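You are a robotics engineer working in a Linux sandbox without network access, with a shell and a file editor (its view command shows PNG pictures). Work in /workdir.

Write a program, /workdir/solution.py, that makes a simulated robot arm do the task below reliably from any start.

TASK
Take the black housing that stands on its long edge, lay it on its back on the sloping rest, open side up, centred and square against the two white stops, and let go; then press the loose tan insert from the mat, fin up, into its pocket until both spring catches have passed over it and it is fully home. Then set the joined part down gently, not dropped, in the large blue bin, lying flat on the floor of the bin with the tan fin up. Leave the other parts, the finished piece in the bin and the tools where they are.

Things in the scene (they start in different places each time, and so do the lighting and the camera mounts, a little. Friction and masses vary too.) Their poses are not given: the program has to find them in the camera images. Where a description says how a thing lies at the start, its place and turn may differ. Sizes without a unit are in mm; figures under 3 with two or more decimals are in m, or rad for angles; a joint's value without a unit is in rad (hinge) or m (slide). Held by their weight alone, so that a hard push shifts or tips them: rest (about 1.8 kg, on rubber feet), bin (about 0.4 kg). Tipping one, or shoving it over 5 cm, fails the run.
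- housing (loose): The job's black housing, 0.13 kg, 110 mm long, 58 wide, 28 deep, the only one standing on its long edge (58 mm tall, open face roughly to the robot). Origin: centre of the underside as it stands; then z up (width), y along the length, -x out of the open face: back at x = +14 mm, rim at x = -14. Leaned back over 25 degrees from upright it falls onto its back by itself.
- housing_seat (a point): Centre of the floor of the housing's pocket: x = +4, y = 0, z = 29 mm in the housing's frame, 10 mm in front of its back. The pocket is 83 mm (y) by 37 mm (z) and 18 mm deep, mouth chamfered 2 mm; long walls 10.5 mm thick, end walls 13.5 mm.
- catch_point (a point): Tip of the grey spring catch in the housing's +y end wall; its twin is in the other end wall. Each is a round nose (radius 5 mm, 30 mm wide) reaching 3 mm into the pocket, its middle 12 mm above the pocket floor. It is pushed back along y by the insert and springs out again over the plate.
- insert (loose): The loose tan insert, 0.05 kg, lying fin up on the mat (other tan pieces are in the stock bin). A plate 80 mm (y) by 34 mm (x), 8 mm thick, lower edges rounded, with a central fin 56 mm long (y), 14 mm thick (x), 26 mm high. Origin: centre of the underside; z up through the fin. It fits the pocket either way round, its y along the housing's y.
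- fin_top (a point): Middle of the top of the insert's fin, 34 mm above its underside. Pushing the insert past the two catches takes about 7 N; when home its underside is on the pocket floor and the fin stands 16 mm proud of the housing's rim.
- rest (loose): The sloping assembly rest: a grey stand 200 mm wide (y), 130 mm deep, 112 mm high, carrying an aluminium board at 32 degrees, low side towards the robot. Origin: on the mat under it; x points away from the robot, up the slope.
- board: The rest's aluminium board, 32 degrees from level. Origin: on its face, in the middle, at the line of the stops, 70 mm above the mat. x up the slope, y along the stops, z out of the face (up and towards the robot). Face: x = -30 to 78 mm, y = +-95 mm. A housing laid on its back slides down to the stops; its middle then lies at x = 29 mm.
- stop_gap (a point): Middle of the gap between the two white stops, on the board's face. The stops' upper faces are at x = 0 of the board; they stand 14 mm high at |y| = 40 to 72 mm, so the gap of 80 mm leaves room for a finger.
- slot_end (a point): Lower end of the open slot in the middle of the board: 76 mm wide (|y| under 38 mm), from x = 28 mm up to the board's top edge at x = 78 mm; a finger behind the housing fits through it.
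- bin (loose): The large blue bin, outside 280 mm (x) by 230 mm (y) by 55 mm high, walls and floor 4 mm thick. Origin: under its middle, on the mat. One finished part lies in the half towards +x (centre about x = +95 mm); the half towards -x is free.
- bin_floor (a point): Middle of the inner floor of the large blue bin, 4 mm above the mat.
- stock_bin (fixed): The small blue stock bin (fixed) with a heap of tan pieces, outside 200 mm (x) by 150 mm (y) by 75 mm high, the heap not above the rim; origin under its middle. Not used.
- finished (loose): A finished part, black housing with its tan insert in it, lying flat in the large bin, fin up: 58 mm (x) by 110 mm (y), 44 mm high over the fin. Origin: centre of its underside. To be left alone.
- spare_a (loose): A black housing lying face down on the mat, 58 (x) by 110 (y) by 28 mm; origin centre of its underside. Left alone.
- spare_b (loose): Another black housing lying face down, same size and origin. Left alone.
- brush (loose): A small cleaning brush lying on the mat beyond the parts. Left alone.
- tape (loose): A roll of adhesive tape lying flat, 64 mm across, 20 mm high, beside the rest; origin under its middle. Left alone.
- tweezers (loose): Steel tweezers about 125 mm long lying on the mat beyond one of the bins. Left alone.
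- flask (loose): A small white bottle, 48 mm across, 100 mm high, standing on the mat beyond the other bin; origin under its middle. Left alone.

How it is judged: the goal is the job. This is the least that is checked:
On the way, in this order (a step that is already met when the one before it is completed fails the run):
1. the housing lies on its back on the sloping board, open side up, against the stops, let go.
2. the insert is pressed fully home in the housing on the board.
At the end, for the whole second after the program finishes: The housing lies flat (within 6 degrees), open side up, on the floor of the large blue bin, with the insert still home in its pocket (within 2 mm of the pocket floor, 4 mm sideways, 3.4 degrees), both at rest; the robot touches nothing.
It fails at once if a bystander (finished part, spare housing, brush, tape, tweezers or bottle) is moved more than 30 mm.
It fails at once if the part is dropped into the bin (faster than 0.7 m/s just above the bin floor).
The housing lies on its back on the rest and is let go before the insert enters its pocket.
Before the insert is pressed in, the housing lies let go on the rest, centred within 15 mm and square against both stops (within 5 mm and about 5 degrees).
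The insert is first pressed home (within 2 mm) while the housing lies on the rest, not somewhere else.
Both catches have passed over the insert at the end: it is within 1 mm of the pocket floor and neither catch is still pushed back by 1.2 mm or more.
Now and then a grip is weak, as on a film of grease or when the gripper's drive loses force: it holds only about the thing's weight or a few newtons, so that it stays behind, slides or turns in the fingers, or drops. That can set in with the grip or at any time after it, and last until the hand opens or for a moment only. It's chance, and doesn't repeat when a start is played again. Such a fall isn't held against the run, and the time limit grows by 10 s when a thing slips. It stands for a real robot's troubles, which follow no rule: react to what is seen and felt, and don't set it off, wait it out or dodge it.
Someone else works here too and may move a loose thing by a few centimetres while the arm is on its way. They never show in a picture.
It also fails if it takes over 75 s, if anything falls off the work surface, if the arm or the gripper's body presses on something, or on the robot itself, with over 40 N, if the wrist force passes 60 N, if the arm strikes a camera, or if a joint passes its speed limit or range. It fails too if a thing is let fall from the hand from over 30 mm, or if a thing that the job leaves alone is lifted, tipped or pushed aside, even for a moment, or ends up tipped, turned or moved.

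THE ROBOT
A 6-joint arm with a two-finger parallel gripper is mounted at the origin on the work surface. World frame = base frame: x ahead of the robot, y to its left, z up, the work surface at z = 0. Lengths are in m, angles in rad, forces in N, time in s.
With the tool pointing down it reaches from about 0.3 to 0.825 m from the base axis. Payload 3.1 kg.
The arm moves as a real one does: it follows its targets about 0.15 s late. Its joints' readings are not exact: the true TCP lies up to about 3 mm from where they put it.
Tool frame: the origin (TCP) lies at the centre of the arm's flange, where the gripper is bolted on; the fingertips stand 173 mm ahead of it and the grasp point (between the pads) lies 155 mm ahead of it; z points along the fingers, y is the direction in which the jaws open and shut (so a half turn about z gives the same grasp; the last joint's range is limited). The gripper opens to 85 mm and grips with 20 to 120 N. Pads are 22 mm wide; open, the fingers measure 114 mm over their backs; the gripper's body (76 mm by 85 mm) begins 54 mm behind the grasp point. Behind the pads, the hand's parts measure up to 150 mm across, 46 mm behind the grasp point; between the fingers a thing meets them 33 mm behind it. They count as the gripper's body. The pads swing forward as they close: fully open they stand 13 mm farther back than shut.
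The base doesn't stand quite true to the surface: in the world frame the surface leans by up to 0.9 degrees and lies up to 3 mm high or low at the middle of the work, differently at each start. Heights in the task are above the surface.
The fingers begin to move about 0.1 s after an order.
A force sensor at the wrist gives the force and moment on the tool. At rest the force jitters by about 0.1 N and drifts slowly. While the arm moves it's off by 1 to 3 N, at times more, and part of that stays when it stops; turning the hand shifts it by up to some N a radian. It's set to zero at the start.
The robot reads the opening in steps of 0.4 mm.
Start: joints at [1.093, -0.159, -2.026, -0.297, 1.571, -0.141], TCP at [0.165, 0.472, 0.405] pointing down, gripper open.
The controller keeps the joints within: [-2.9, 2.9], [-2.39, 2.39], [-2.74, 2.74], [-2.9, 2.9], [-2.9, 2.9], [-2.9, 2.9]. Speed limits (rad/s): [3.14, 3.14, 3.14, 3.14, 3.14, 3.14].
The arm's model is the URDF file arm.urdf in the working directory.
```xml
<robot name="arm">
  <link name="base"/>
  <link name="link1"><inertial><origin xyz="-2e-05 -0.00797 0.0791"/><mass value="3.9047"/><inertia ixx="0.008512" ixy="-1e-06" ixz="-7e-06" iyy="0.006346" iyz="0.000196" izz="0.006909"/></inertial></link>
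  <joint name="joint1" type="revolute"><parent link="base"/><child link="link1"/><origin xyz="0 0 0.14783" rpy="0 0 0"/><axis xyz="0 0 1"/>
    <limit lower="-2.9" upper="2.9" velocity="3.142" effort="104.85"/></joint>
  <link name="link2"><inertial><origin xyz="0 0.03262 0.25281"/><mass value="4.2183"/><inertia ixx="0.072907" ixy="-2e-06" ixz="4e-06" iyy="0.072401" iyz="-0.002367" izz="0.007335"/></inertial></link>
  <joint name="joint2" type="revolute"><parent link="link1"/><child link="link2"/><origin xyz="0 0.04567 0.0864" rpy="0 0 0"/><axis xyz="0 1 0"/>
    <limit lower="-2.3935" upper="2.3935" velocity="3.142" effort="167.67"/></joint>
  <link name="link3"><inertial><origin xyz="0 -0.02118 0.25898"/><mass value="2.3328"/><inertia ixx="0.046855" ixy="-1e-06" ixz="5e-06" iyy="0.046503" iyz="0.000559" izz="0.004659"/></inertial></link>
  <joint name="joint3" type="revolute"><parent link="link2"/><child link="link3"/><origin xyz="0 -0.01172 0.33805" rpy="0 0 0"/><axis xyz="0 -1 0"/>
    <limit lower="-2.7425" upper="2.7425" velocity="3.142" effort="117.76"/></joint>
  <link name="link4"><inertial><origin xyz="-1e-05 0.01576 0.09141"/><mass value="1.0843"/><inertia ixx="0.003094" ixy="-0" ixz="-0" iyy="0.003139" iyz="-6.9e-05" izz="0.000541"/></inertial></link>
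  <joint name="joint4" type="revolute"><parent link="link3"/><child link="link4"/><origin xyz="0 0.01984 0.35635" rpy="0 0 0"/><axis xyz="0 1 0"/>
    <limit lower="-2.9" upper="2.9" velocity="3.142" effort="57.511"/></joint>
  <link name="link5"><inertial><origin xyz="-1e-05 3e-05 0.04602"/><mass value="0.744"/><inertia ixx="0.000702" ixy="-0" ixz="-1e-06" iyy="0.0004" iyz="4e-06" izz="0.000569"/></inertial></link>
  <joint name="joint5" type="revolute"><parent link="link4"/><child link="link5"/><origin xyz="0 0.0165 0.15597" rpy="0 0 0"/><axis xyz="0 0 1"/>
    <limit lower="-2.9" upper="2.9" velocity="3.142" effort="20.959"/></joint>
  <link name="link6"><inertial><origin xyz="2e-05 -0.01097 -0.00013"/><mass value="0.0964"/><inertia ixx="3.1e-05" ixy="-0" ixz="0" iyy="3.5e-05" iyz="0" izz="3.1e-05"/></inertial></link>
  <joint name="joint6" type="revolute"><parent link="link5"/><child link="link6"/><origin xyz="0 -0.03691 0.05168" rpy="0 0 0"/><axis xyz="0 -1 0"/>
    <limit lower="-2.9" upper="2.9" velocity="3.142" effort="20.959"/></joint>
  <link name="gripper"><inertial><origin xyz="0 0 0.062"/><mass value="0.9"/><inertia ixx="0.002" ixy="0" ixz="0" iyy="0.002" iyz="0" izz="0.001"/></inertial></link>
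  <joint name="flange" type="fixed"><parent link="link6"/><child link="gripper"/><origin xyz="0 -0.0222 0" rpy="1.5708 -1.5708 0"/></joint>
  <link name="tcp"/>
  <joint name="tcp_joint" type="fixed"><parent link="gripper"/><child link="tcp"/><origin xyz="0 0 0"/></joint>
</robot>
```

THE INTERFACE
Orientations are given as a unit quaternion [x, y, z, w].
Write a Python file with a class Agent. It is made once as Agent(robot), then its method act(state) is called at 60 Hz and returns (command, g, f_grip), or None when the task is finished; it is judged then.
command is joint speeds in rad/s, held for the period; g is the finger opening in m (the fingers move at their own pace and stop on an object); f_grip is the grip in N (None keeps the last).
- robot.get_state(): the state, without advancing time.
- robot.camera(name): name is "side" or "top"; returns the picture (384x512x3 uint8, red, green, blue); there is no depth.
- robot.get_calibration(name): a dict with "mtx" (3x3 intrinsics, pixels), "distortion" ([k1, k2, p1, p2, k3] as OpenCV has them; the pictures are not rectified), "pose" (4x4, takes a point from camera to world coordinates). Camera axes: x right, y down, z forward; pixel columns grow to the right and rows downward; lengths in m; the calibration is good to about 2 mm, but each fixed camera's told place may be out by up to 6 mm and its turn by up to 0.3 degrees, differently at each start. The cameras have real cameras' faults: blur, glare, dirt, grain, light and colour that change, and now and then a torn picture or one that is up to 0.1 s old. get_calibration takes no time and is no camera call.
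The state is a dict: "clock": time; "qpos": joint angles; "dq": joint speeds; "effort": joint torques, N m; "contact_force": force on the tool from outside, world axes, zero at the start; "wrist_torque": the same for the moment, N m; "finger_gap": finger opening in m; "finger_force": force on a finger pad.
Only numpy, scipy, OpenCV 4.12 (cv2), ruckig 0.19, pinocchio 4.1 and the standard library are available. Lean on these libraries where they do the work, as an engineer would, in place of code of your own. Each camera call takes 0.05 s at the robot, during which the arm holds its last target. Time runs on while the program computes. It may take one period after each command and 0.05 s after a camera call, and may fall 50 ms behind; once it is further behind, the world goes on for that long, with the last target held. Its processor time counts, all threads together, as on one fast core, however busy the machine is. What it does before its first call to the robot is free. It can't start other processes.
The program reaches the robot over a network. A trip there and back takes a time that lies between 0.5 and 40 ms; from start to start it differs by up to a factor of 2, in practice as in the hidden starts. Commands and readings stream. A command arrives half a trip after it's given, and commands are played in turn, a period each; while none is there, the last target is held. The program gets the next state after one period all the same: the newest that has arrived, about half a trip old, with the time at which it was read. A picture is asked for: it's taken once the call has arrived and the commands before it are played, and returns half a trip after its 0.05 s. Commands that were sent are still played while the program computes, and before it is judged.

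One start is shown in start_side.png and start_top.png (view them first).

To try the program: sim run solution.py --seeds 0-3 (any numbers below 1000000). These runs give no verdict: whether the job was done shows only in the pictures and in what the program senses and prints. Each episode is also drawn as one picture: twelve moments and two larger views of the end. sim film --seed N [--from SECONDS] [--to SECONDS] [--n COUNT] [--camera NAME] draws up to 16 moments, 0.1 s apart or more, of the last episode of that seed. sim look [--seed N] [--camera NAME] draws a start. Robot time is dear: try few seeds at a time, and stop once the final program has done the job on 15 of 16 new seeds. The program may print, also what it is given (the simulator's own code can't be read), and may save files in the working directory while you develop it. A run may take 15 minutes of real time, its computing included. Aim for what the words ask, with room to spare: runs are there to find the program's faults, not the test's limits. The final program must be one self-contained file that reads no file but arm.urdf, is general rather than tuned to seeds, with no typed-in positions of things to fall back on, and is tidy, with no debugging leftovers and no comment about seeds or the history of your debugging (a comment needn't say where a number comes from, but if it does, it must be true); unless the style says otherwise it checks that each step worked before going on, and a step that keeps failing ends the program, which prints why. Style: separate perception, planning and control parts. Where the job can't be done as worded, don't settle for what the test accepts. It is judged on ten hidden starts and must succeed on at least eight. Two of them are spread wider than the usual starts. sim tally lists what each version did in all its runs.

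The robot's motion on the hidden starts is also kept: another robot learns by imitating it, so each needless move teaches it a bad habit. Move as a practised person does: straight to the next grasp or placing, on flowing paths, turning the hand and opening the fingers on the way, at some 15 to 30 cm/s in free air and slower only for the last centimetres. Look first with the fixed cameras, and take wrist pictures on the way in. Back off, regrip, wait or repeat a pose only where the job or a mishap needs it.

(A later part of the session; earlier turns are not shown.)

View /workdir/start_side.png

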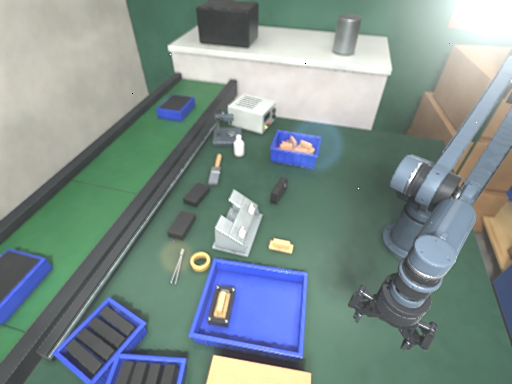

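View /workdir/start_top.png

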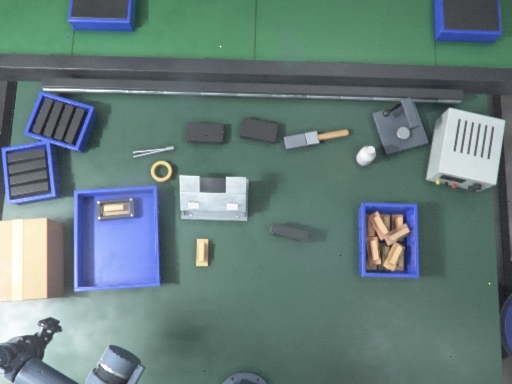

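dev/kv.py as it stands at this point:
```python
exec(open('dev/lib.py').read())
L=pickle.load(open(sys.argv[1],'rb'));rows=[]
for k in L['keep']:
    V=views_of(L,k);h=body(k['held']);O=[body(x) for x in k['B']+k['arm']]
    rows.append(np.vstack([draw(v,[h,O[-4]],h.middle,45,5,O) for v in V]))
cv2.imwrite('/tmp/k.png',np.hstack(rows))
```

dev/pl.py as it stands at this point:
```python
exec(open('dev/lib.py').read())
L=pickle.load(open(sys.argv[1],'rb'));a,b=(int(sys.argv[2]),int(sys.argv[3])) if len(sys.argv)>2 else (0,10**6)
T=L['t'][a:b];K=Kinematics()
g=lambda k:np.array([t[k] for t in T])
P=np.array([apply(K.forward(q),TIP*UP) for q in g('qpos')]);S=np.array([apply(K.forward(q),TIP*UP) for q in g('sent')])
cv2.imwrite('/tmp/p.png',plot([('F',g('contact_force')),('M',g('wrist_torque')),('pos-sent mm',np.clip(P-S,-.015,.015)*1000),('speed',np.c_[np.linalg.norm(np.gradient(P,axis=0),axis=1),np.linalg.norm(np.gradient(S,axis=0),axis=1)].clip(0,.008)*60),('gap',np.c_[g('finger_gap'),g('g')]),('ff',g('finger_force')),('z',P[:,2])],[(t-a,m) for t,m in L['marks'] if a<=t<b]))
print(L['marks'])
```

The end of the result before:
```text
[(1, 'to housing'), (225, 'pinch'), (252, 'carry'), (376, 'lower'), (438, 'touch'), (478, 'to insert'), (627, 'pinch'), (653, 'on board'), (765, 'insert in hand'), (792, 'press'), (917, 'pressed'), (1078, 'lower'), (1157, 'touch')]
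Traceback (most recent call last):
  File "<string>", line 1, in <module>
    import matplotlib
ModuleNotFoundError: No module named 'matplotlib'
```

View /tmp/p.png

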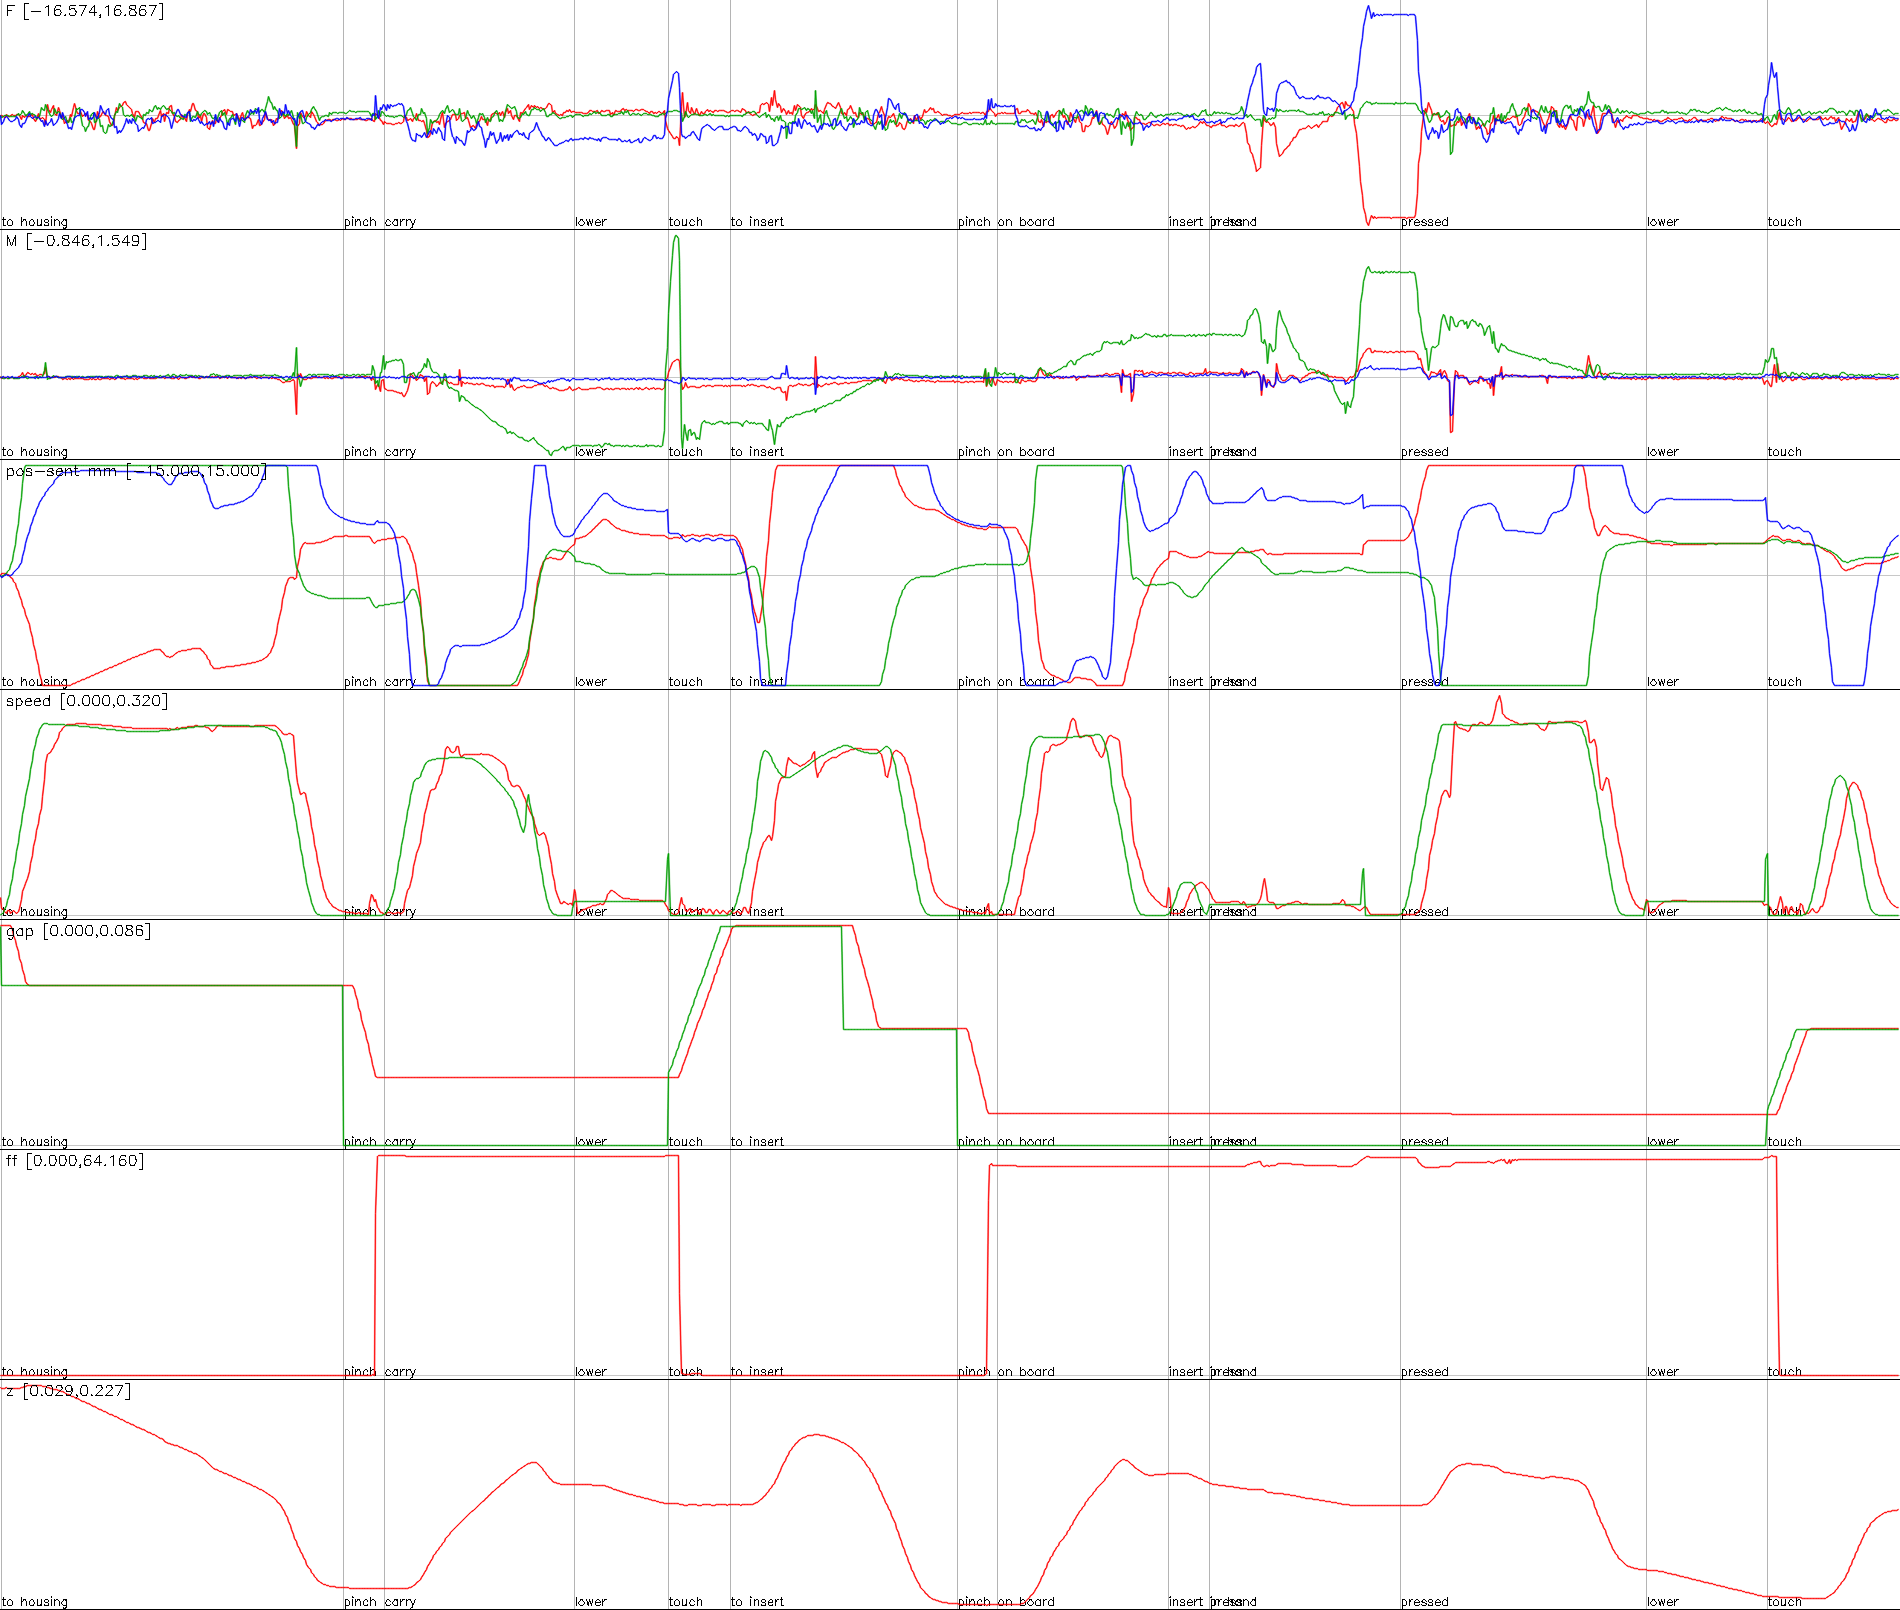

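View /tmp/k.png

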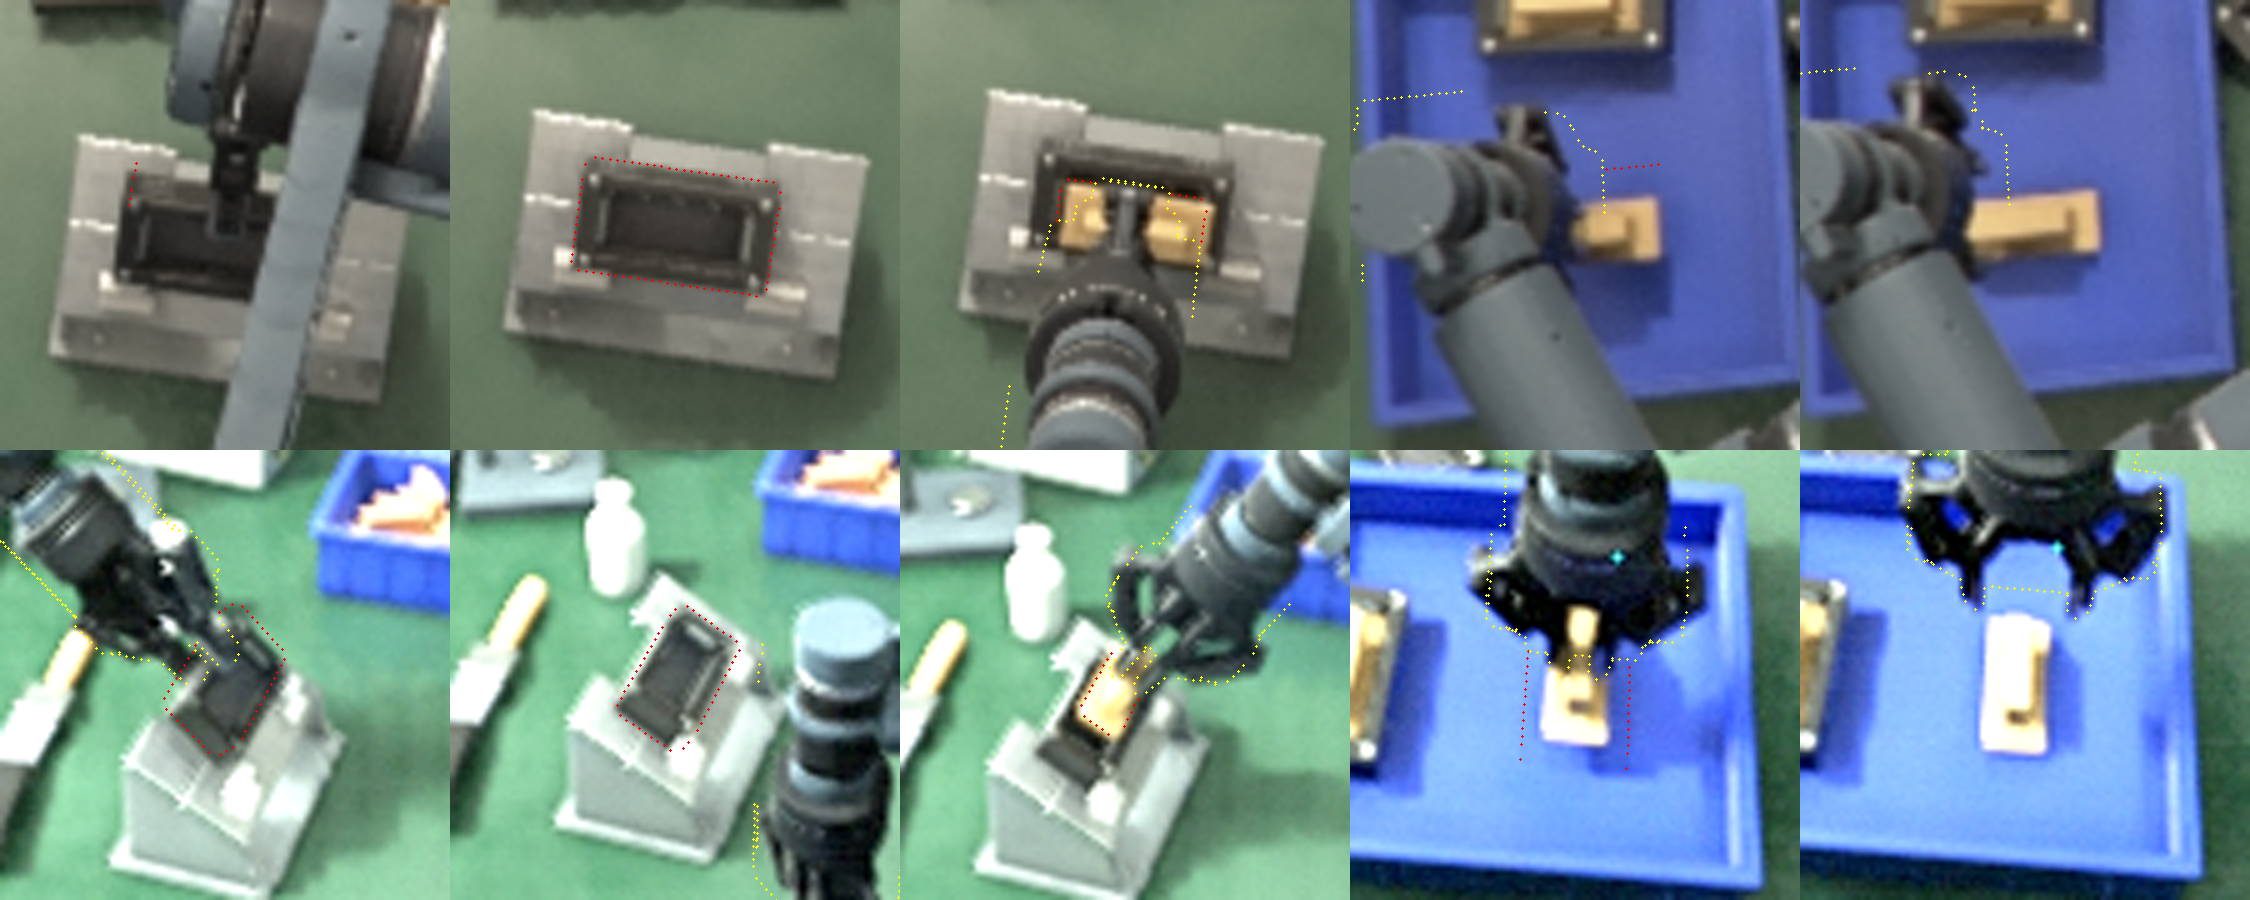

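```bash
cd /workdir; cat > dev/j.py <<'E'
exec(open('dev/lib.py').read())
L=pickle.load(open(sys.argv[1],'rb'));T=L['t'];K=Kinematics()
g=lambda k:np.array([t[k] for t in T])
q,s=g('qpos'),g('sent');print(q[:6],g('clock')[:6])
from scipy.signal import lfilter
best=[]
for d in range(0,10):
  for tau in (0.01,0.03,0.05,0.07,0.09,0.11,0.13,.15):
    a=1-np.exp(-PERIOD/tau);m=lfilter([0]*d+[a],[1,a-1],s-s[0],axis=0)+s[0]
    best.append((np.std(q-m,0).sum(),d,tau))
best.sort();print(best[:5]);_,d,tau=best[0]
a=1-np.exp(-PERIOD/tau);m=lfilter([0]*d+[a],[1,a-1],s-s[0],axis=0)+s[0]
cv2.imwrite('/tmp/p.png',plot([(f'j{k} err mrad, vel',np.c_[(q-m)[:,k]*1000,np.clip(np.gradient(m[:,k])*60*100,-5,5)]) for k in range(6)],L['marks']))
k=[k for k in L['keep'] if k['name']=='insert'][0];bd=body(k['B'][2]).pose@BOARD
for i in range(765,920,4): print(i,apply(inv(bd),apply(K.forward(q[i]),TIP*UP))*1000,apply(inv(bd),apply(K.forward(s[i]),TIP*UP))*1000,(T[i]['contact_force']-T[790]['contact_force'])@bd[:3,:3],(T[i]['wrist_torque']-T[790]['wrist_torque'])@bd[:3,:3])
E
python dev/j.py dev/runs/r2206314.pkl
```

View /tmp/p.png

```text
[[ 1.09  -0.153 -2.033 -0.289  1.573 -0.141]
 [ 1.089 -0.153 -2.033 -0.289  1.573 -0.141]
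 [ 1.089 -0.153 -2.033 -0.289  1.573 -0.141]
 [ 1.089 -0.153 -2.033 -0.289  1.573 -0.141]
 [ 1.089 -0.153 -2.033 -0.289  1.573 -0.141]
 [ 1.089 -0.153 -2.033 -0.289  1.573 -0.141]] [0.    0.65  0.667 0.683 0.7   0.717]
[(np.float64(0.016322473214187606), 5, 0.09), (np.float64(0.018464595078686977), 4, 0.11), (np.float64(0.021253940095236977), 6, 0.07), (np.float64(0.026080193760193493), 3, 0.13), (np.float64(0.028648373103278474), 7, 0.05)]
765 [31.22   5.179 70.595] [25.336  6.044 65.853] [ 0.593 -0.034  0.47 ] [ 0.01  -0.007  0.002]
769 [32.407  5.582 70.597] [25.146  6.242 65.388] [0.295 0.111 0.379] [ 0.011 -0.003  0.003]
773 [32.52   5.617 70.541] [24.358  7.068 63.45 ] [0.173 0.061 0.574] [ 0.009 -0.004 -0.002]
777 [32.492  5.781 69.982] [23.271  8.208 60.776] [ 0.04  -0.137  1.147] [-0.015 -0.011  0.   ]
781 [31.939  6.743 68.409] [22.176  9.355 58.084] [ 0.401 -0.076  1.062] [-0.005 -0.006 -0.007]
785 [31.008  8.128 66.121] [21.312 10.261 55.959] [ 0.347 -0.361  0.21 ] [-0.    -0.002  0.005]
789 [29.952  9.628 63.616] [21.055 10.53  55.327] [0.188 0.788 0.036] [ 0.061 -0.009 -0.003]
793 [28.976 10.607 61.583] [21.049 10.536 54.813] [-0.219 -0.18   0.296] [ 0.024 -0.001  0.013]
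797 [28.623 11.453 60.492] [21.049 10.536 53.813] [0.168 0.332 0.041] [0.007 0.001 0.002]
801 [28.589 12.272 59.643] [21.049 10.536 52.813] [0.044 0.174 0.13 ] [ 0.019 -0.002  0.013]
805 [28.572 13.107 58.733] [21.049 10.536 51.813] [0.305 0.116 0.639] [ 0.012 -0.     0.012]
809 [28.561 13.951 57.775] [21.049 10.536 50.813] [0.463 0.201 0.468] [0.003 0.002 0.01 ]
813 [28.55  14.67  56.796] [21.049 10.536 49.813] [0.483 1.145 0.507] [ 0.075 -0.007  0.016]
817 [28.687 14.09  55.944] [21.049 10.536 48.813] [-0.402 -0.729  4.007] [-0.028  0.155  0.026]
821 [29.332 13.772 55.509] [21.049 10.536 47.813] [-0.651 -1.289  8.342] [0.007 0.261 0.033]
825 [30.024 13.169 55.042] [21.049 10.536 46.813] [-0.498 -1.539 11.049] [-0.074  0.103  0.021]
829 [28.863 12.046 52.984] [21.049 10.536 45.813] [ 1.101 -1.087  0.71 ] [-0.164 -0.141 -0.04 ]
833 [28.829 11.33  51.91 ] [21.049 10.536 44.813] [ 1.357 -0.44   1.731] [-0.161 -0.201 -0.037]
837 [28.945 11.01  51.103] [21.049 10.536 43.813] [-0.648 -0.026  6.84 ] [-0.055  0.241 -0.025]
841 [29.153 11.148 50.325] [21.049 10.536 42.813] [ 0.165 -0.029  7.237] [-0.113  0.104 -0.014]
845 [29.2   11.116 49.26 ] [21.049 10.536 41.813] [0.814 0.326 6.386] [-0.032 -0.07  -0.011]
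849 [29.044 11.353 48.047] [21.049 10.536 40.813] [0.992 0.32  4.503] [-0.041 -0.186 -0.013]
853 [28.869 11.478 46.853] [21.049 10.536 39.813] [1.67  0.339 3.627] [-0.04  -0.286 -0.044]
857 [28.832 11.402 45.778] [21.049 10.536 38.813] [1.911 0.044 3.209] [ 0.012 -0.386 -0.056]
861 [28.822 11.322 44.778] [21.049 10.536 37.813] [ 1.97  -0.071  3.087] [ 0.028 -0.389 -0.054]
865 [28.81  11.263 43.791] [21.049 10.536 36.813] [2.187 0.12  3.089] [ 0.032 -0.425 -0.046]
869 [28.8   11.372 42.79 ] [21.049 10.536 35.813] [2.545 0.073 2.869] [ 0.008 -0.456 -0.057]
873 [28.771 11.431 41.743] [21.049 10.536 34.813] [2.924 0.065 1.957] [-0.002 -0.556 -0.051]
877 [28.732 11.532 40.653] [21.049 10.536 33.813] [3.829 0.494 0.65 ] [ 0.003 -0.712 -0.061]
881 [28.584 11.972 39.499] [21.049 10.536 32.813] [ 4.092 -0.326 -0.408] [-0.037 -0.862 -0.079]
885 [28.717 11.844 38.622] [21.049 10.536 31.813] [3.693 0.131 1.2  ] [ 0.016 -0.734 -0.057]
889 [28.921 11.564 38.   ] [21.049 10.536 30.813] [ 1.33  -0.94   7.503] [ 0.037 -0.187 -0.026]
893 [29.4   11.534 37.827] [21.049 10.536 32.313] [-2.709  0.019 19.118] [ 0.161  0.6   -0.011]
897 [29.991 11.52  37.787] [21.049 10.536 32.313] [-3.244  0.202 21.705] [ 0.212  0.72  -0.007]
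901 [29.984 11.524 37.791] [21.049 10.536 32.313] [-3.222  0.098 21.483] [ 0.175  0.703 -0.017]
905 [29.984 11.524 37.791] [21.049 10.536 32.313] [-3.138  0.056 21.373] [ 0.167  0.711 -0.021]
909 [29.985 11.524 37.792] [21.049 10.536 32.313] [-3.075  0.028 21.466] [ 0.157  0.703 -0.015]
913 [29.985 11.525 37.792] [21.049 10.536 32.313] [-3.158 -0.065 21.437] [ 0.161  0.71  -0.011]
917 [29.985 11.525 37.792] [21.049 10.536 32.317] [-3.152  0.022 21.521] [ 0.163  0.706 -0.025]
```

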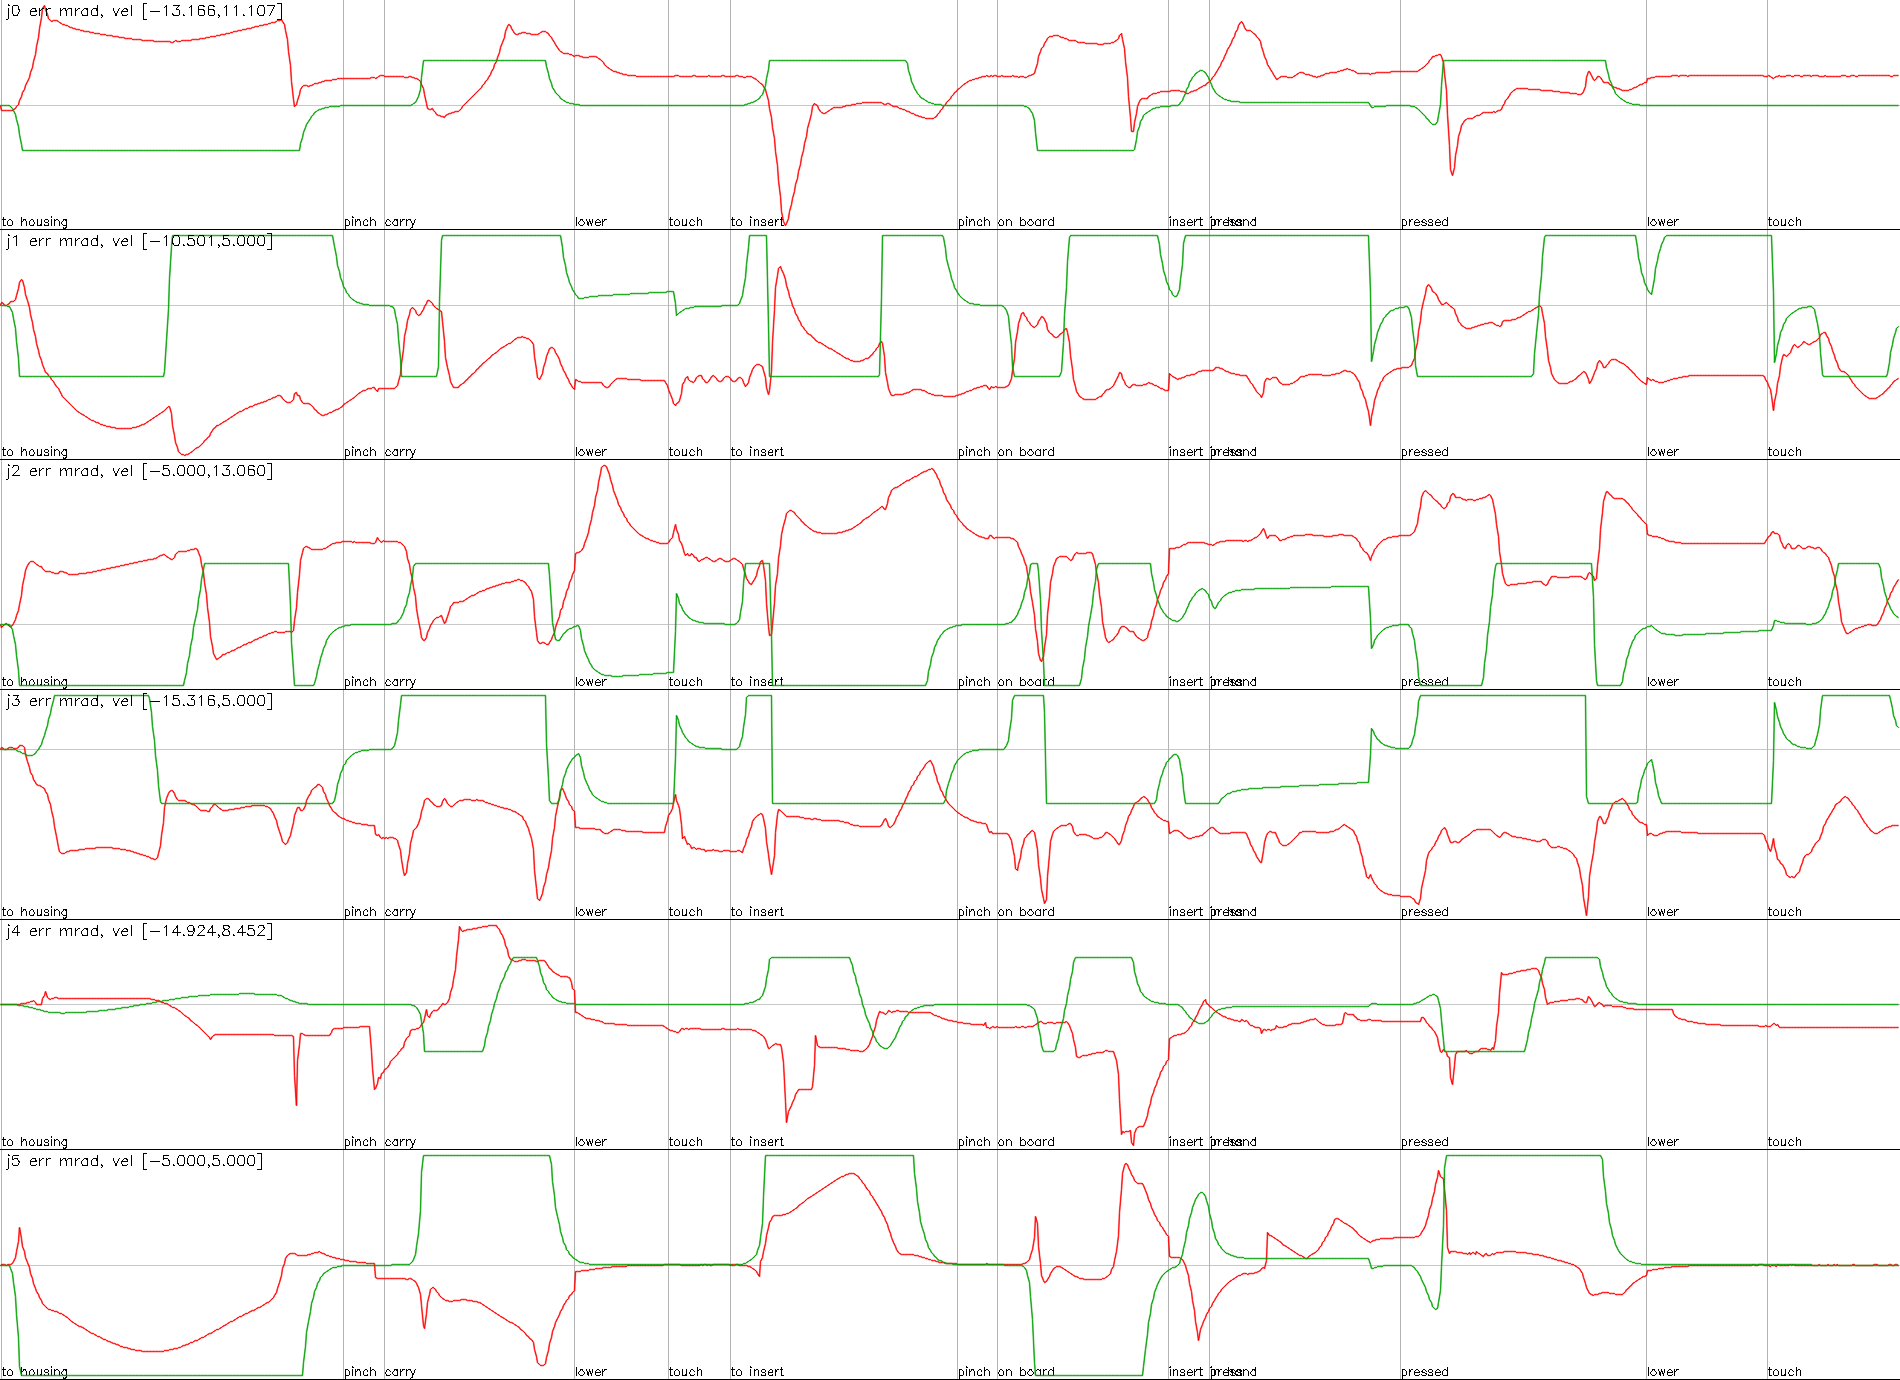

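```bash
cd /workdir; cat > dev/tear.py <<'E'
import cv2,glob,pickle,numpy as np
D=[pickle.load(open(f,'rb')) for f in sorted(glob.glob('dev/data/g*.pkl'))]
R=[]
for s,d in enumerate(D):
  for n in ('top','side'):
    a,b=[cv2.GaussianBlur(x.astype(np.float32),(0,0),1.5) for x in d[n]]
    e=abs(a-b).mean(2);R.append((np.percentile(e,99.5)/np.median(e),s,n,np.median(e),np.array_equal(*d[n]),a.mean()-b.mean(),e))
R.sort(key=lambda r:-r[0])
for r in R[:10]: print(r[:-1])
print(sum(r[4] for r in R))
cv2.imwrite('/tmp/a.png',np.hstack([np.clip(r[-1]*10,0,255).astype(np.uint8) for r in R[:3]]))
E
python dev/tear.py
```

View /tmp/a.png

```text
(np.float32(70.288994), 1, 'side', np.float32(0.108680725), False, np.float32(0.072402954))
(np.float32(11.294534), 19, 'side', np.float32(0.08024597), False, np.float32(0.0019226074))
(np.float32(6.3541403), 1, 'top', np.float32(0.2157987), False, np.float32(0.0045166016))
(np.float32(6.0890923), 8, 'side', np.float32(8.449095), False, np.float32(8.719696))
(np.float32(5.683415), 7, 'side', np.float32(3.1796238), False, np.float32(3.9186554))
(np.float32(5.634989), 0, 'top', np.float32(0.25045902), False, np.float32(0.008628845))
(np.float32(5.456959), 15, 'side', np.float32(2.5792336), False, np.float32(2.9866867))
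(np.float32(4.4827933), 18, 'side', np.float32(0.9228032), False, np.float32(-0.2661438))
(np.float32(4.394824), 0, 'side', np.float32(2.820188), False, np.float32(1.0238495))
(np.float32(4.3334074), 3, 'top', np.float32(0.19438426), False, np.float32(0.004852295))
0
```

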